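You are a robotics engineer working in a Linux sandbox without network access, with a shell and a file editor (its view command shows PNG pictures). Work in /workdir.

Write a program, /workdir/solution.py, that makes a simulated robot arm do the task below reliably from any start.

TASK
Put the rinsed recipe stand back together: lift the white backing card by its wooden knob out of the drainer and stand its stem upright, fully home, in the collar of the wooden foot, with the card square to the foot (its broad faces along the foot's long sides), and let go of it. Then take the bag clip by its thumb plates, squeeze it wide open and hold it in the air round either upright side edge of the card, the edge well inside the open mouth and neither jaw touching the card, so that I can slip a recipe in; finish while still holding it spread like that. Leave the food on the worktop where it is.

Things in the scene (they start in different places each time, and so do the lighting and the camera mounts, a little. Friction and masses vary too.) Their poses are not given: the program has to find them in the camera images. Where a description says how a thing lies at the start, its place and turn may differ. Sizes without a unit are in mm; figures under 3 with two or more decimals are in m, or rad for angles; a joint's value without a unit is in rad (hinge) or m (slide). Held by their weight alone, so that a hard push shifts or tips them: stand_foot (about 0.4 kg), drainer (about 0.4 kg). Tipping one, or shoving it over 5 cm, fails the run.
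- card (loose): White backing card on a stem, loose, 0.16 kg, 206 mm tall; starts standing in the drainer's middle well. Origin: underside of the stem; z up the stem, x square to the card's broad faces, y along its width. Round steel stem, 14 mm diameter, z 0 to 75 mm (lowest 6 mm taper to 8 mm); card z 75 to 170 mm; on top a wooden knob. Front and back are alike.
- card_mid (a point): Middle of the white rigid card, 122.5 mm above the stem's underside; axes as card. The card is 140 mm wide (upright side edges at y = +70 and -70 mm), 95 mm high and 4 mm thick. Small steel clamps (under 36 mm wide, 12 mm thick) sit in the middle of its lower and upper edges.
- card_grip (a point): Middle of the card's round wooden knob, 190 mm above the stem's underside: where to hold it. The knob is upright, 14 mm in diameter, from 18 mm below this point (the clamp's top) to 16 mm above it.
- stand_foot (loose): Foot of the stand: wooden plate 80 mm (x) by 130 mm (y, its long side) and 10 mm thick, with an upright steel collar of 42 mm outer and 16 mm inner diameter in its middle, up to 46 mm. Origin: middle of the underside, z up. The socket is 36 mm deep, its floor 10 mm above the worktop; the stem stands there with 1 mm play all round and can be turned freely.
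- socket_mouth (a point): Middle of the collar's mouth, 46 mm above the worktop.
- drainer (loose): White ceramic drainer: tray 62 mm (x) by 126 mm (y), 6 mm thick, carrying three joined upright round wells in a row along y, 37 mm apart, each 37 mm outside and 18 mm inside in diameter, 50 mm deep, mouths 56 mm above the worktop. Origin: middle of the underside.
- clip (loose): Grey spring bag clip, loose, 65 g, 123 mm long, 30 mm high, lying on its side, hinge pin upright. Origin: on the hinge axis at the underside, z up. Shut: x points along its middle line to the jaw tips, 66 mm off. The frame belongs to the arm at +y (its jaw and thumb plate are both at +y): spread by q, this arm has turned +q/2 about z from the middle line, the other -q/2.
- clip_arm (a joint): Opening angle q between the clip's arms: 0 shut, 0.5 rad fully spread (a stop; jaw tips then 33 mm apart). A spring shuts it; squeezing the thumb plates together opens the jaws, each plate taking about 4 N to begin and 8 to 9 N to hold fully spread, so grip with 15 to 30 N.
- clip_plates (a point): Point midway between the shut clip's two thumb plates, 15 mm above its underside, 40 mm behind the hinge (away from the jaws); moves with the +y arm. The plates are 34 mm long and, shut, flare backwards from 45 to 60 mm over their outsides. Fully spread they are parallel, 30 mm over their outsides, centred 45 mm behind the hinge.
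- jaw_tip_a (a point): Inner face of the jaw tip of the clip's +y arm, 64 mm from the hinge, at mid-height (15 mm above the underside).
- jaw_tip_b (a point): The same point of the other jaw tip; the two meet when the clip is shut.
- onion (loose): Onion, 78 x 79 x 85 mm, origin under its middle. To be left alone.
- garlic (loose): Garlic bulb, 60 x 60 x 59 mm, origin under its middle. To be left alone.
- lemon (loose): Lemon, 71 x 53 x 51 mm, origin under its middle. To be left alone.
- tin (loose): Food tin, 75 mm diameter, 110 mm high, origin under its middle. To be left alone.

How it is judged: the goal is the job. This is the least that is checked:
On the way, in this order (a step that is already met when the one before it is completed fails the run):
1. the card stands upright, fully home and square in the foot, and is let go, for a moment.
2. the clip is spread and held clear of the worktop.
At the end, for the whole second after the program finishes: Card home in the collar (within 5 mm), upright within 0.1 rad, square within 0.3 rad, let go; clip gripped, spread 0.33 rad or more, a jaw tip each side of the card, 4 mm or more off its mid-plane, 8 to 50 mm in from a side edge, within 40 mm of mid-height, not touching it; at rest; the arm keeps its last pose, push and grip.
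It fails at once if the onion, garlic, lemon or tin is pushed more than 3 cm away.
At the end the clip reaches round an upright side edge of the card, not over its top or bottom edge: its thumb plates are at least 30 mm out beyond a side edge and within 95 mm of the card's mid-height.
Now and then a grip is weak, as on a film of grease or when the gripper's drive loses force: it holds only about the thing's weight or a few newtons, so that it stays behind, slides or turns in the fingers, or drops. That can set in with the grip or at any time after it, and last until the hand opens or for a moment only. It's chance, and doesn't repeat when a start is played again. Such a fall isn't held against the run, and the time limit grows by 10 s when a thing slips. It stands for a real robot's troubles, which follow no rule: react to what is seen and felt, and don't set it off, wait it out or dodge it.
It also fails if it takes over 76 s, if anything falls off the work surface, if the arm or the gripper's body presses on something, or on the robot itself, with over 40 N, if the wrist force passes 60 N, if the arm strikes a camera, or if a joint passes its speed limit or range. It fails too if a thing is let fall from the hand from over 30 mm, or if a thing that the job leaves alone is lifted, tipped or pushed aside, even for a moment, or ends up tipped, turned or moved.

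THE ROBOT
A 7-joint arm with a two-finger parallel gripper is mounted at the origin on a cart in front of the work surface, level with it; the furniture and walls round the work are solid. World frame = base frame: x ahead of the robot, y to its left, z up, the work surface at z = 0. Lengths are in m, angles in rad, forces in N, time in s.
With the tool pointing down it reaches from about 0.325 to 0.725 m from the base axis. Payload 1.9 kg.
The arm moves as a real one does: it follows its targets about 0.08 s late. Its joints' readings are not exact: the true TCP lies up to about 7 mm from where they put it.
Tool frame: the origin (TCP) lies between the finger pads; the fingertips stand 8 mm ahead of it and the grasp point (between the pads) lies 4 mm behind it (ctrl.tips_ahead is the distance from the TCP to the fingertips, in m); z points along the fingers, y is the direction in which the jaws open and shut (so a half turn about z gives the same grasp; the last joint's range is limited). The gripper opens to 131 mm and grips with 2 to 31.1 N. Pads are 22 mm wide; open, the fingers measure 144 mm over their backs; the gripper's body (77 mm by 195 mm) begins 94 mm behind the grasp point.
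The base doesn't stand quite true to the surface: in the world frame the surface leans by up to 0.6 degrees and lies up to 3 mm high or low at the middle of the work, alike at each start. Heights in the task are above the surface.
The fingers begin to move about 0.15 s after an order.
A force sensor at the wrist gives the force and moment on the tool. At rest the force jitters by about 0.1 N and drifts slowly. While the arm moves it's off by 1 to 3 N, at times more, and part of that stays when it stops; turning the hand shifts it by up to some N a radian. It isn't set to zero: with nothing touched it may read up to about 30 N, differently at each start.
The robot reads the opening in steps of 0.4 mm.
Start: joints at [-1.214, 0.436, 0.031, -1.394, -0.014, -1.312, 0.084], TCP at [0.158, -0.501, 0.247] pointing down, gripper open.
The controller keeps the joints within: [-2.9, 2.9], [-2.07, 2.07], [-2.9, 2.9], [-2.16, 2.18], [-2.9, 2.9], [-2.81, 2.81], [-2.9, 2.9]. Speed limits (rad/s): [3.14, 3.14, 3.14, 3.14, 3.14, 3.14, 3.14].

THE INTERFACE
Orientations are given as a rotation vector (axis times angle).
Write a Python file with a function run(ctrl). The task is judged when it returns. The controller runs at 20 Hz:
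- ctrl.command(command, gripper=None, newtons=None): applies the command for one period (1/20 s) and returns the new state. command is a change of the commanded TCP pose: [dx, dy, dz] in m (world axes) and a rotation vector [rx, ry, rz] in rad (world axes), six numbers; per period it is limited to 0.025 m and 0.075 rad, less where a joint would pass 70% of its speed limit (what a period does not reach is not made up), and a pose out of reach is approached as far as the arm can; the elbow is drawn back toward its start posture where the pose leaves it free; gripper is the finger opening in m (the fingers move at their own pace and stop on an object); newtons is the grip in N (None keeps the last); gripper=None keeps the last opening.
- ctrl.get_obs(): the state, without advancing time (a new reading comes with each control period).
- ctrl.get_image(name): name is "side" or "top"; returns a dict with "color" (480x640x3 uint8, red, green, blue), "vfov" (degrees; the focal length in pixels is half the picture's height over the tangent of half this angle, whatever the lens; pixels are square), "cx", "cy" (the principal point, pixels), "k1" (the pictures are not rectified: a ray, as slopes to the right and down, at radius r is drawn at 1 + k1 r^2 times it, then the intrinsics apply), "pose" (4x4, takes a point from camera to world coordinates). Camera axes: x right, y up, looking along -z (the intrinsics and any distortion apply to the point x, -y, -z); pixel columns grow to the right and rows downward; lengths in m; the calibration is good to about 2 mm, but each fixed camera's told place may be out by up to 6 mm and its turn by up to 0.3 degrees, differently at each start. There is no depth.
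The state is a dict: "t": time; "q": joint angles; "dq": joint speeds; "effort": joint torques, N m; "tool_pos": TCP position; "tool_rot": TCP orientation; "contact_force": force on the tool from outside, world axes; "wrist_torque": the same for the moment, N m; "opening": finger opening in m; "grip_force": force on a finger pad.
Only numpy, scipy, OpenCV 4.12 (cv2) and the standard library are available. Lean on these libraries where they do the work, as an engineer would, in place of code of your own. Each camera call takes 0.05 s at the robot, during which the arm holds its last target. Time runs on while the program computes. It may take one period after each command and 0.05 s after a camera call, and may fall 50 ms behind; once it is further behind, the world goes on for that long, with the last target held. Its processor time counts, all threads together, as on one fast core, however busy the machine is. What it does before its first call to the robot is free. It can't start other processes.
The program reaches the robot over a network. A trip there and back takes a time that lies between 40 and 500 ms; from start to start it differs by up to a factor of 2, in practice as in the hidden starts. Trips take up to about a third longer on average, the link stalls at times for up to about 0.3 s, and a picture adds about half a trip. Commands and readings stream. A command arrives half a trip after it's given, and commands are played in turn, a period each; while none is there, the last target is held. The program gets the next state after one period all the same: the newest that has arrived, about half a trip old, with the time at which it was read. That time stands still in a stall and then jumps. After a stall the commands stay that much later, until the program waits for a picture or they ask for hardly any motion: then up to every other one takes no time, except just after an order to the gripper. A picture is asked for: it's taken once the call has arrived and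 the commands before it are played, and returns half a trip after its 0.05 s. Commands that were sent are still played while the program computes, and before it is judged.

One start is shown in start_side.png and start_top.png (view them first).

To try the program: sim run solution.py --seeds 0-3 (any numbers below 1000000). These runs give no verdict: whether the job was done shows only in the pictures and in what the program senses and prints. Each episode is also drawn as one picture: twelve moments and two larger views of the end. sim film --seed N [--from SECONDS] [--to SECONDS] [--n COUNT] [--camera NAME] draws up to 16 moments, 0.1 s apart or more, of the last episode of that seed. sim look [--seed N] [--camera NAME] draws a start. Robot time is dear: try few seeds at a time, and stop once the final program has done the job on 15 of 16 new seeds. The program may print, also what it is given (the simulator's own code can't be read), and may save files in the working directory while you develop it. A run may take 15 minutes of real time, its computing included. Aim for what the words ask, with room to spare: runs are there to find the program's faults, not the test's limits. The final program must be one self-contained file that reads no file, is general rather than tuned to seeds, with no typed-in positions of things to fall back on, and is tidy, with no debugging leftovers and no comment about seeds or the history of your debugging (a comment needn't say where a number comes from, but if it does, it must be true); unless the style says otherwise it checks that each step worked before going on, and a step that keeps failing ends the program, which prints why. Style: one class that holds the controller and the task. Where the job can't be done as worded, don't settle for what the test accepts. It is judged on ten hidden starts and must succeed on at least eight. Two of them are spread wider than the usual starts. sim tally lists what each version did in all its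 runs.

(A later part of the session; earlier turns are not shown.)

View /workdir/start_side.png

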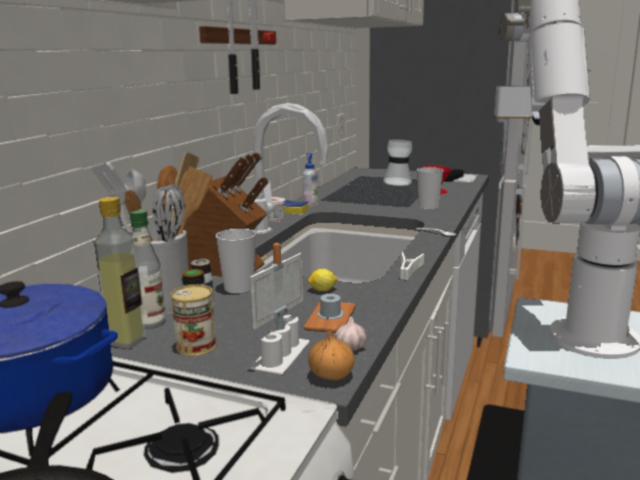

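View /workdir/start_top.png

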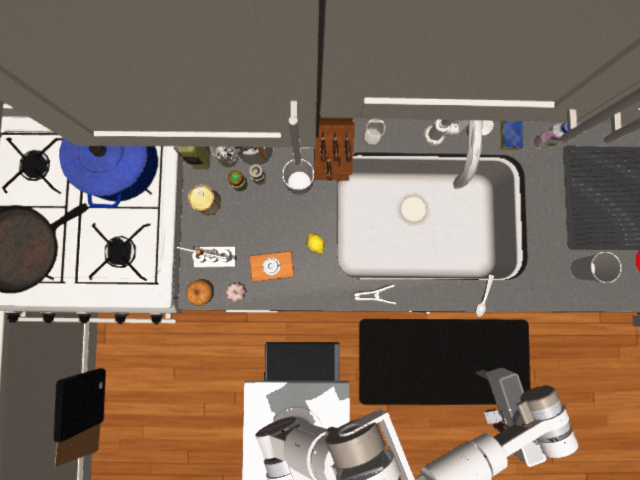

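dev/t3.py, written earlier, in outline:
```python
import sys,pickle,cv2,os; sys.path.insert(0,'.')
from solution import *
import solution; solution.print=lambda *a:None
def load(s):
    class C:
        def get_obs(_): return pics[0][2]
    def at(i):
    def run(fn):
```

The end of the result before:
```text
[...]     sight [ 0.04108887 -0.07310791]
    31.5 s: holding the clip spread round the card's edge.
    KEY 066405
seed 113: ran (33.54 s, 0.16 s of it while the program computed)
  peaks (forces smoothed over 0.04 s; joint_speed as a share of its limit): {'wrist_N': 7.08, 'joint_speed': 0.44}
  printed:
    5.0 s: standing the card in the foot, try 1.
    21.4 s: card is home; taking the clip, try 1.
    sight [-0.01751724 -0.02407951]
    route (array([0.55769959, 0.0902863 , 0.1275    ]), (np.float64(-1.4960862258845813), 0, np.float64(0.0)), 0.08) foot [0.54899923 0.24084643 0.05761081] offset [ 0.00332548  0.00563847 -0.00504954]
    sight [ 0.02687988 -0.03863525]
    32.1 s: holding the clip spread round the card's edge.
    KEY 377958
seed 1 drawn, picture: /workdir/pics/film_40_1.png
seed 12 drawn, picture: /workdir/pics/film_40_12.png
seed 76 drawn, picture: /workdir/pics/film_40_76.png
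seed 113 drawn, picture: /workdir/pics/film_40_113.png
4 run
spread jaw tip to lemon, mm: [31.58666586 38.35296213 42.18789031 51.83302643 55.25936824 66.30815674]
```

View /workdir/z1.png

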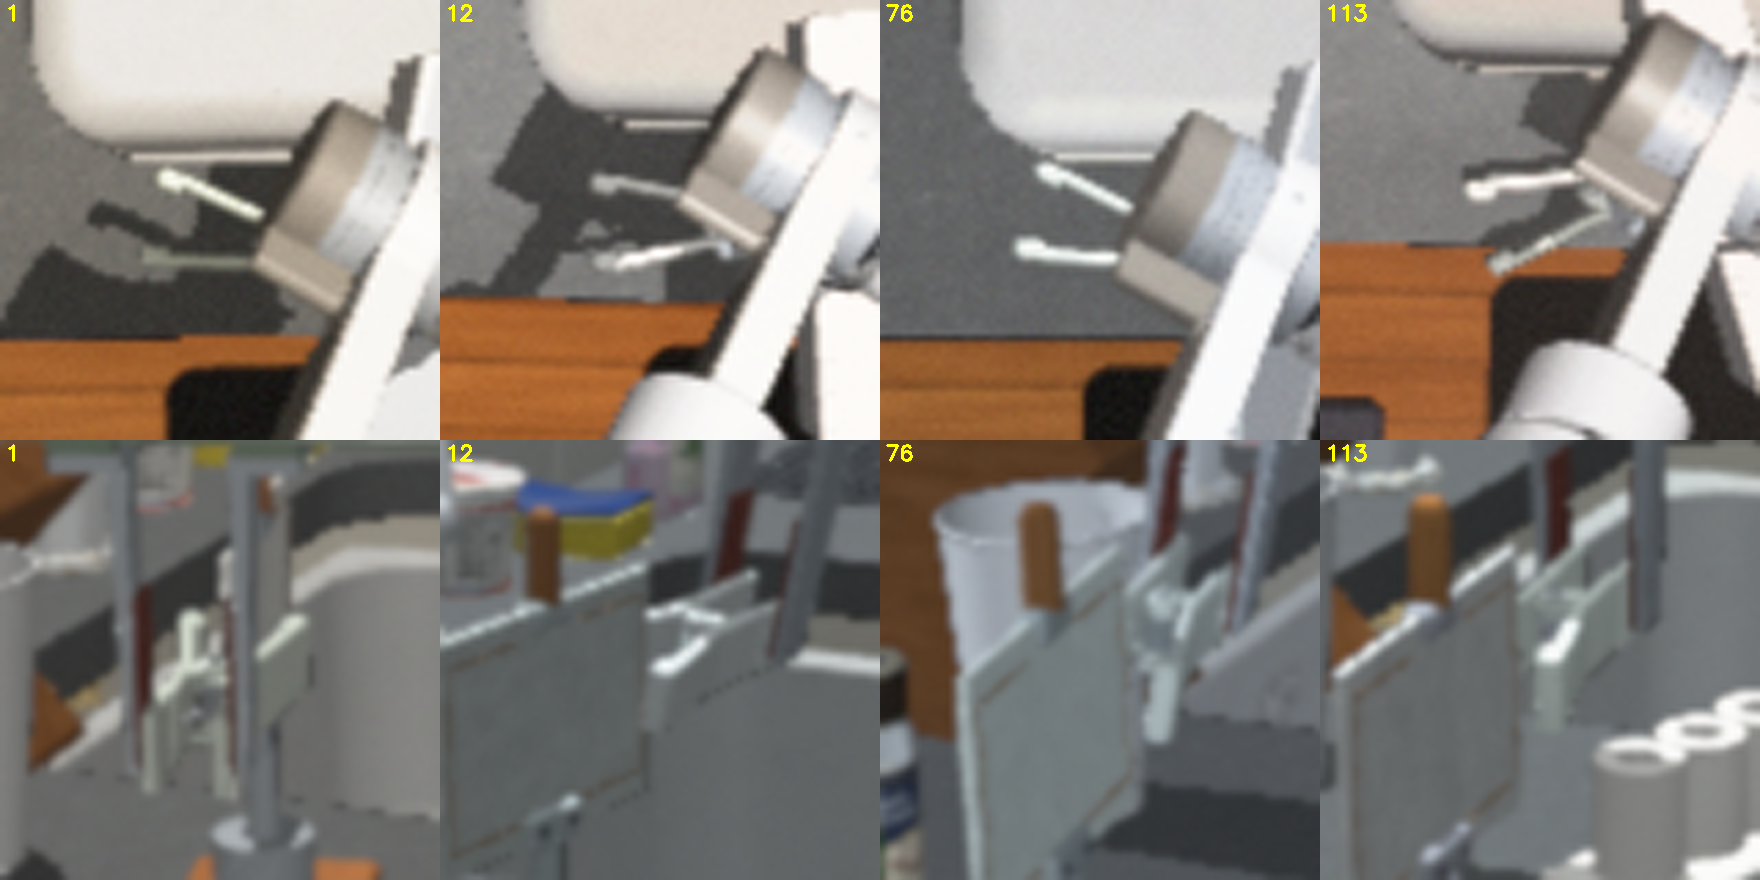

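```bash
cd /workdir; cat > dev/ends.py <<'E'
import sys,cv2,numpy as np
pre=sys.argv[1]; T=[]
for s in sys.argv[2].split(','):
    im=cv2.imread(f'pics/film_{pre}_{s}.png')
    a=cv2.resize(im[675+170:675+280,160:350],None,fx=3.4,fy=3.4,interpolation=cv2.INTER_CUBIC)
    b=cv2.resize(im[675+175:675+345,600+205:600+350],(319,374),interpolation=cv2.INTER_CUBIC)
    t=np.hstack([a,b]); cv2.putText(t,s,(5,25),0,.9,(0,255,255),2); T.append(t)
if len(T)%2:T.append(T[0]*0)
cv2.imwrite(sys.argv[3],np.vstack([np.hstack(T[i:i+2]) for i in range(0,len(T),2)]))
E
python3 dev/ends.py 40 1,12,76,113 z1.png
```

View /workdir/z1.png

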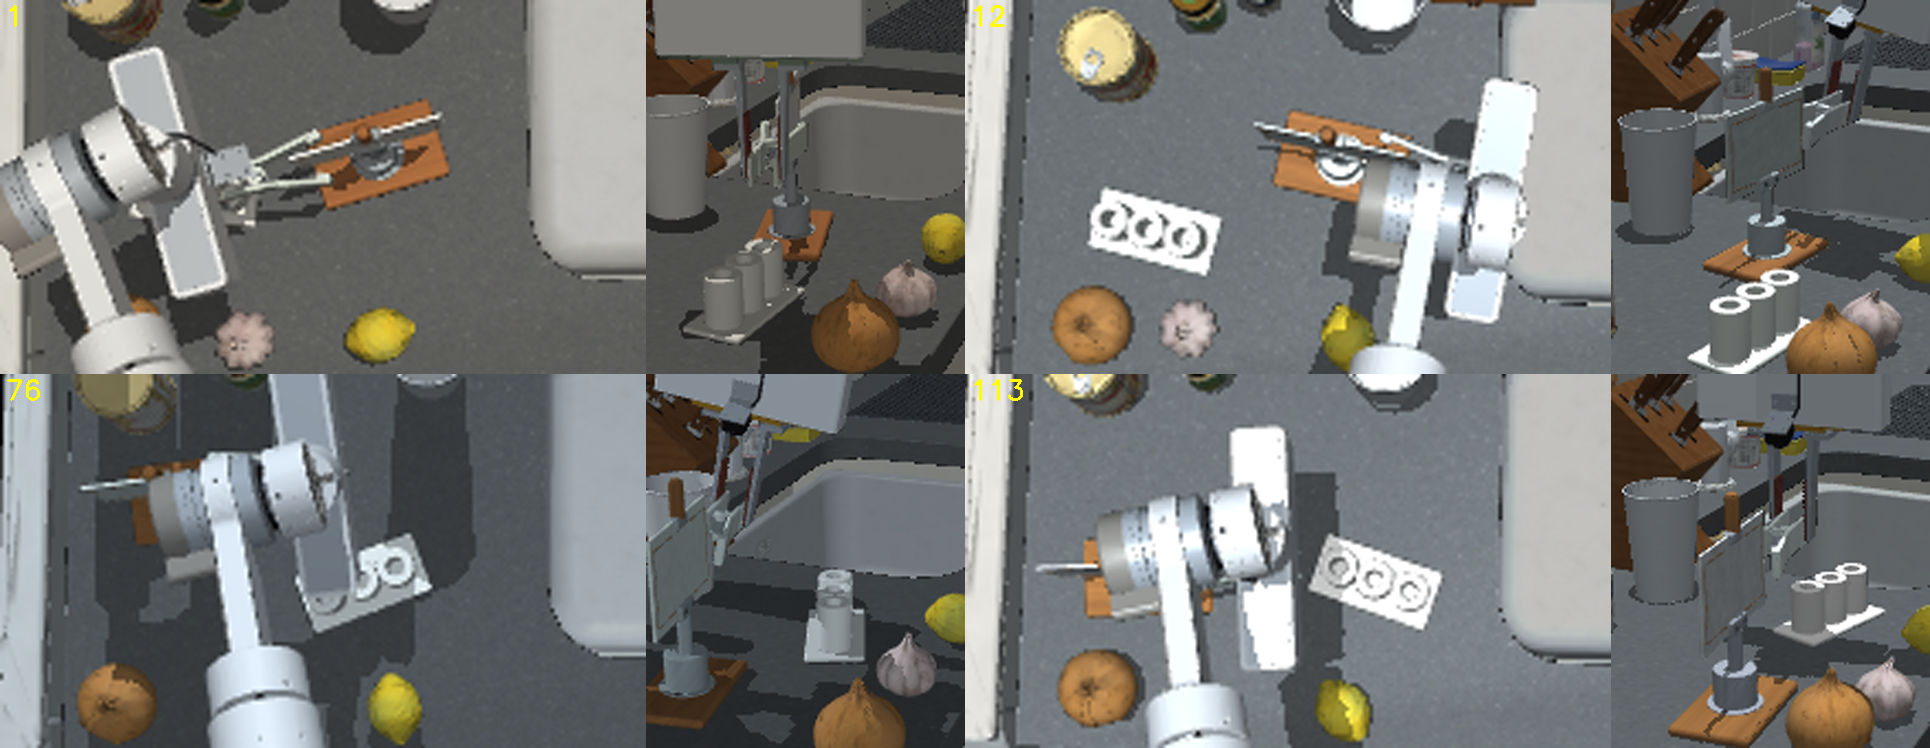

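```bash
cd /workdir; sim run solution.py --seeds 1000-1007 | tee f1.log; p=$(grep -o 'film_[0-9]*' f1.log | head -1 | cut -d_ -f2); python3 dev/ends.py $p $(seq -s, 1000 1007) z1.png
```

View /workdir/z1.png

```text
seed 1000: ran (31.84 s, 0.15 s of it while the program computed)
  peaks (forces smoothed over 0.04 s; joint_speed as a share of its limit): {'wrist_N': 7.15, 'joint_speed': 0.41}
  printed:
    4.8 s: standing the card in the foot, try 1.
    20.7 s: card is home; taking the clip, try 1.
    30.5 s: holding the clip spread round the card's edge.
seed 1001: ran (33.42 s, 0.13 s of it while the program computed)
  peaks (forces smoothed over 0.04 s; joint_speed as a share of its limit): {'wrist_N': 6.05, 'joint_speed': 0.42}
  printed:
    5.2 s: standing the card in the foot, try 1.
    21.3 s: card is home; taking the clip, try 1.
    32.0 s: holding the clip spread round the card's edge.
seed 1002: ran (31.47 s, 0.14 s of it while the program computed)
  peaks (forces smoothed over 0.04 s; joint_speed as a share of its limit): {'wrist_N': 7.71, 'joint_speed': 0.42}
  printed:
    4.7 s: standing the card in the foot, try 1.
    20.6 s: card is home; taking the clip, try 1.
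    30.1 s: holding the clip spread round the card's edge.
seed 1003: ran (34.54 s, 0.14 s of it while the program computed)
  peaks (forces smoothed over 0.04 s; joint_speed as a share of its limit): {'wrist_N': 6.94, 'joint_speed': 0.48}
  printed:
    5.0 s: standing the card in the foot, try 1.
    21.8 s: card is home; taking the clip, try 1.
    33.1 s: holding the clip spread round the card's edge.
seed 1004: ran (32.7 s, 0.14 s of it while the program computed)
  peaks (forces smoothed over 0.04 s; joint_speed as a share of its limit): {'wrist_N': 6.68, 'joint_speed': 0.42}
  printed:
    4.5 s: standing the card in the foot, try 1.
    20.8 s: card is home; taking the clip, try 1.
    31.3 s: holding the clip spread round the card's edge.
seed 1005: ran (32.54 s, 0.14 s of it while the program computed)
  peaks (forces smoothed over 0.04 s; joint_speed as a share of its limit): {'wrist_N': 6.15, 'joint_speed': 0.42}
  printed:
    4.8 s: standing the card in the foot, try 1.
    20.5 s: card is home; taking the clip, try 1.
    31.2 s: holding the clip spread round the card's edge.
seed 1006: ran (35.72 s, 0.15 s of it while the program computed)
  peaks (forces smoothed over 0.04 s; joint_speed as a share of its limit): {'wrist_N': 7.53, 'joint_speed': 0.51}
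  printed:
    4.5 s: standing the card in the foot, try 1.
    23.7 s: card is home; taking the clip, try 1.
    34.3 s: holding the clip spread round the card's edge.
seed 1007: ran (32.71 s, 0.16 s of it while the program computed)
  peaks (forces smoothed over 0.04 s; joint_speed as a share of its limit): {'wrist_N': 8.63, 'joint_speed': 0.43}
  printed:
    4.8 s: standing the card in the foot, try 1.
    21.8 s: card is home; taking the clip, try 1.
    31.3 s: holding the clip spread round the card's edge.
seed 1000 drawn, picture: /workdir/pics/film_48_1000.png
seed 1001 drawn, picture: /workdir/pics/film_48_1001.png
seed 1002 drawn, picture: /workdir/pics/film_48_1002.png
seed 1003 drawn, picture: /workdir/pics/film_48_1003.png
seed 1004 drawn, picture: /workdir/pics/film_48_1004.png
seed 1005 drawn, picture: /workdir/pics/film_48_1005.png
seed 1006 drawn, picture: /workdir/pics/film_48_1006.png
seed 1007 drawn, picture: /workdir/pics/film_48_1007.png
8 run
```

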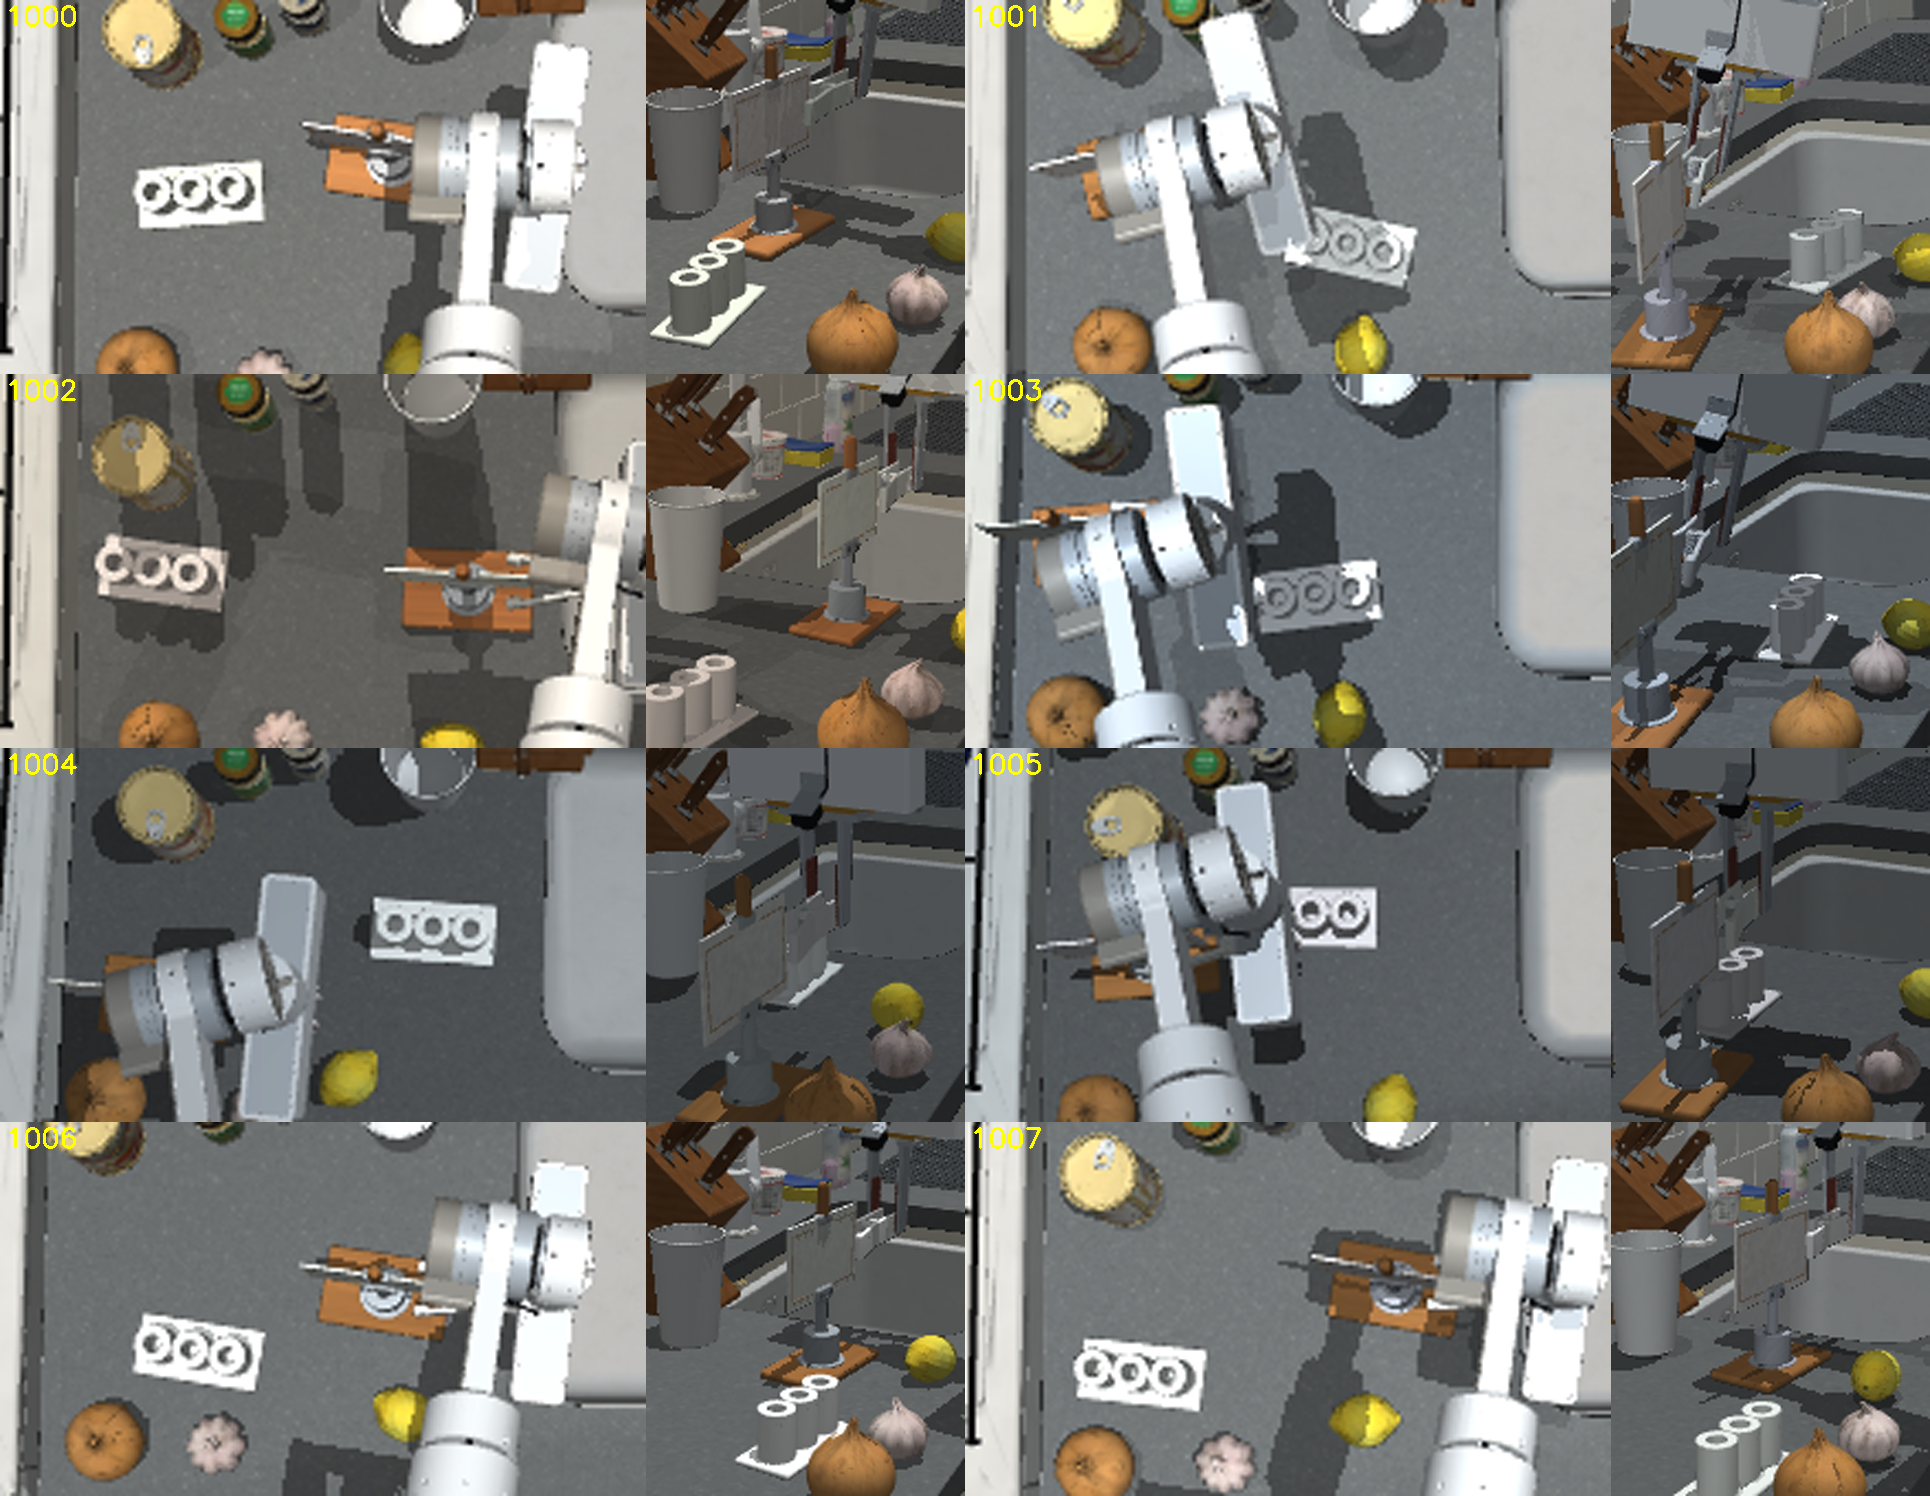

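```bash
cd /workdir; cat > dev/t5.py <<'E'
import sys; sys.path.insert(0,'dev')
from t3 import *
T=[]
for s in (76,113,12):
    log,pics=pickle.load(open(f'data/r{s}.pkl','rb'))
    r,*_=load(s); v=make_view(pics[-1][1],r.side_shift)
    top,side=make_view(pics[-5][1],0),make_view(pics[-4][1],r.side_shift)
    card=find_card_in_foot(top,side,r.foot)
    ax=(card.knob-card.tip)/(card.knob-card.tip)[2]; w=heading(card.yaw+np.pi/2)*.07
    C=outline([card.tip+ax*z+k*w for z,k in((.075,1),(.17,1),(.17,-1),(.075,-1))])
    hand=orientation(r.angles); mid=r.tips-hand.apply(.009*UP); R=(hand*Rotation.from_matrix(np.diag([-1,1,-1.]))*Rotation.from_euler('z',{76:.006,113:-.0175,12:-.025}[s])).as_matrix()
    J=np.concatenate([JAW_RIDGES,JAW_EDGES[:2],JAW_EDGES[[2,5]]])@R.T+mid
    u0=np.round(project(v,mid+R[:,0]*.1)).astype(int)-[30,35]
    im=cv2.resize(pics[-1][1]['color'][u0[1]:u0[1]+70,u0[0]:u0[0]+64,::-1],None,fx=10,fy=10,interpolation=cv2.INTER_CUBIC); im=cv2.convertScaleAbs(im,alpha=1.8,beta=-80)
    for L,c in((C,(0,0,255)),(J,(255,0,0))): cv2.polylines(im,list(((project(v,L)-u0+.5)*160).astype(np.int32)),False,c,1,cv2.LINE_AA,4)
    T.append(im)
cv2.imwrite('z1.png',np.hstack(T))
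E
python3 dev/t5.py
```

View /workdir/z1.png

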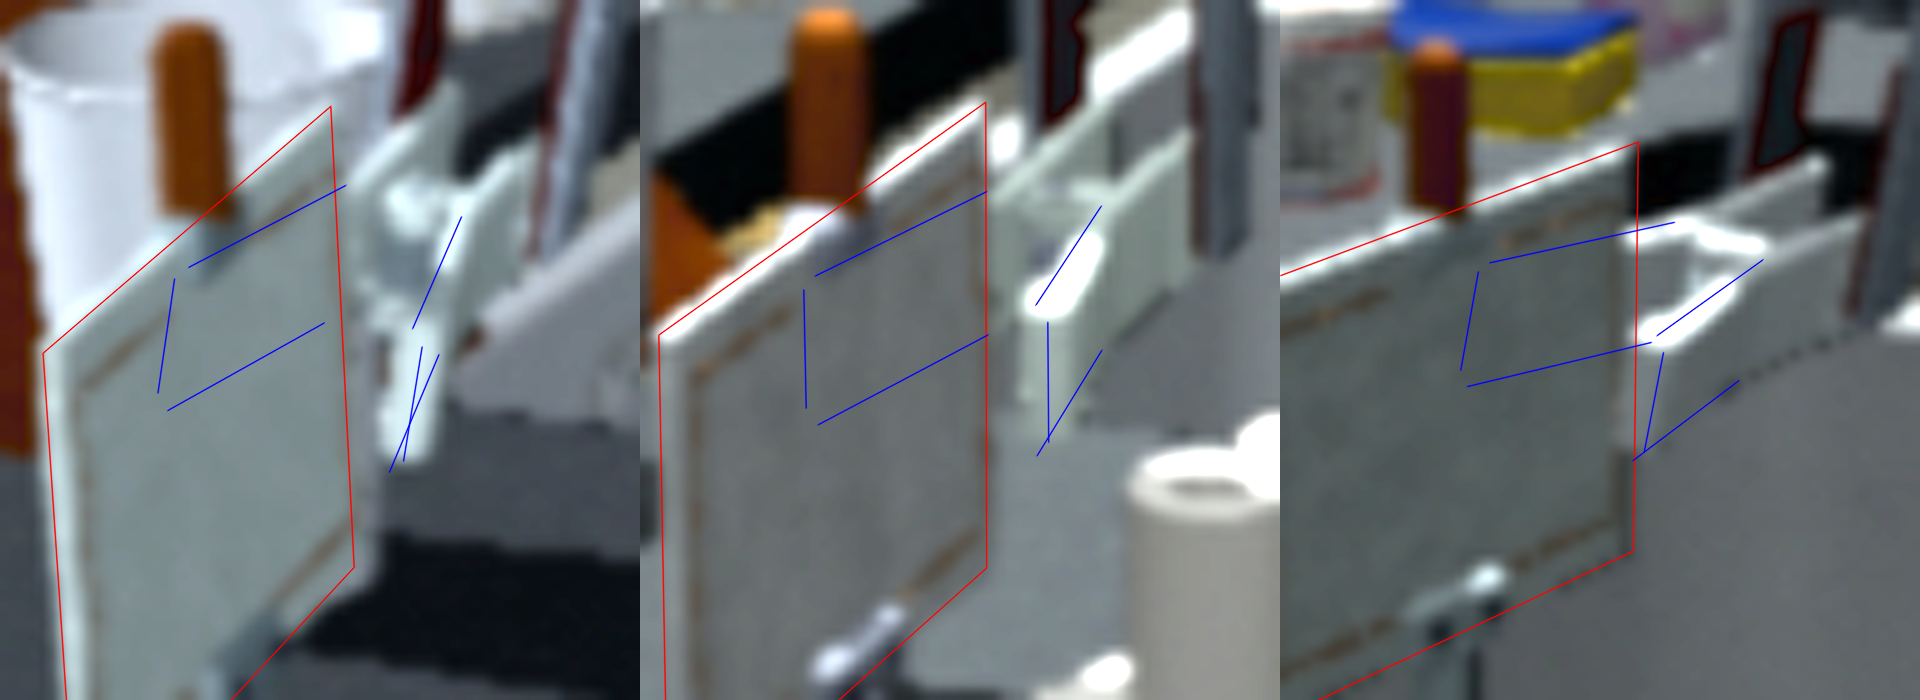

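```bash
cd /workdir; sim run solution.py --seeds 1008-1015 | tee f2.log | grep -v drawn; p=$(grep -o 'film_[0-9]*' f2.log | head -1 | cut -d_ -f2); python3 dev/ends.py $p $(seq -s, 1008 1015) z1.png; sim tally
```

View /workdir/z1.png

```text
seed 1008: ran (39.14 s, 0.13 s of it while the program computed)
  peaks (forces smoothed over 0.04 s; joint_speed as a share of its limit): {'wrist_N': 6.07, 'joint_speed': 0.54}
  printed:
    4.6 s: standing the card in the foot, try 1.
    22.4 s: card is home; taking the clip, try 1.
    37.8 s: holding the clip spread round the card's edge.
seed 1009: ran (1.92 s, 0.06 s of it while the program computed)
  peaks (forces smoothed over 0.04 s; joint_speed as a share of its limit): {'wrist_N': 0.03, 'joint_speed': 0.0}
  printed:
    Stopped: cannot see the foot, or the card in the drainer.
seed 1010: ran (35.27 s, 0.15 s of it while the program computed)
  peaks (forces smoothed over 0.04 s; joint_speed as a share of its limit): {'wrist_N': 6.0, 'joint_speed': 0.41}
  printed:
    4.8 s: standing the card in the foot, try 1.
    20.1 s: card is home; taking the clip, try 1.
    33.9 s: holding the clip spread round the card's edge.
seed 1011: ran (31.75 s, 0.06 s of it while the program computed)
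  peaks (forces smoothed over 0.04 s; joint_speed as a share of its limit): {'wrist_N': 6.79, 'joint_speed': 0.42}
  printed:
    4.5 s: standing the card in the foot, try 1.
    20.8 s: card is home; taking the clip, try 1.
    30.4 s: holding the clip spread round the card's edge.
seed 1012: ran (34.41 s, 0.26 s of it while the program computed)
  peaks (forces smoothed over 0.04 s; joint_speed as a share of its limit): {'wrist_N': 6.88, 'joint_speed': 0.42}
  printed:
    5.2 s: standing the card in the foot, try 1.
    21.8 s: card is home; taking the clip, try 1.
    33.0 s: holding the clip spread round the card's edge.
seed 1013: ran (33.99 s, 0.17 s of it while the program computed)
  peaks (forces smoothed over 0.04 s; joint_speed as a share of its limit): {'wrist_N': 7.13, 'joint_speed': 0.5}
  printed:
    5.0 s: standing the card in the foot, try 1.
    22.1 s: card is home; taking the clip, try 1.
    32.6 s: holding the clip spread round the card's edge.
seed 1014: ran (47.46 s, 0.22 s of it while the program computed)
  peaks (forces smoothed over 0.04 s; joint_speed as a share of its limit): {'wrist_N': 7.57, 'joint_speed': 0.42}
  printed:
    4.8 s: standing the card in the foot, try 1.
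    The knob is slipping: setting the card back.
    14.1 s: standing the card in the foot, try 2.
    31.9 s: card is home; taking the clip, try 1.
    46.1 s: holding the clip spread round the card's edge.
seed 1015: ran (33.17 s, 0.16 s of it while the program computed)
  peaks (forces smoothed over 0.04 s; joint_speed as a share of its limit): {'wrist_N': 8.51, 'joint_speed': 0.43}
  printed:
    5.2 s: standing the card in the foot, try 1.
    22.1 s: card is home; taking the clip, try 1.
    31.7 s: holding the clip spread round the card's edge.
8 run
version 1, dev/grab.py: 2 runs, on seeds 0-1; peak wrist force 0 N, highest fall 0 mm, largest shift of a thing to be left alone 0 mm
version 2, dev/ex1.py: 1 runs, on seeds 0; peak wrist force 2 N, highest fall 0 mm, largest shift of a thing to be left alone 0 mm
version 3, dev/ex2.py: 9 runs, on seeds 1-2,10-12,14,18,20,23; peak wrist force 4 N, highest fall 0 mm, largest shift of a thing to be left alone 0 mm
version 4, dev/rec.py: 2 runs, on seeds 0-1; peak wrist force 7 N, highest fall 0 mm, largest shift of a thing to be left alone 0 mm
version 5, dev/rec.py: 8 runs, on seeds 0-7; peak wrist force 13 N, highest fall 0 mm, largest shift of a thing to be left alone 1 mm
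version 6, dev/rec.py: 6 runs, on seeds 8-13; peak wrist force 9 N, highest fall 0 mm, largest shift of a thing to be left alone 0 mm
version 7, dev/rec.py: 3 runs, on seeds 14-16; peak wrist force 8 N, highest fall 0 mm, largest shift of a thing to be left alone 55 mm
version 8, dev/rec.py: 5 runs, on seeds 8-11,13; peak wrist force 23 N, highest fall 164 mm, largest shift of a thing to be left alone 0 mm
version 9, dev/rec.py: 4 runs, on seeds 1,12,76,113; peak wrist force 8 N, highest fall 0 mm, largest shift of a thing to be left alone 0 mm
version 10, solution.py as it stands: 16 runs, on seeds 1000-1015; peak wrist force 9 N, highest fall 0 mm, largest shift of a thing to be left alone 0 mm
```

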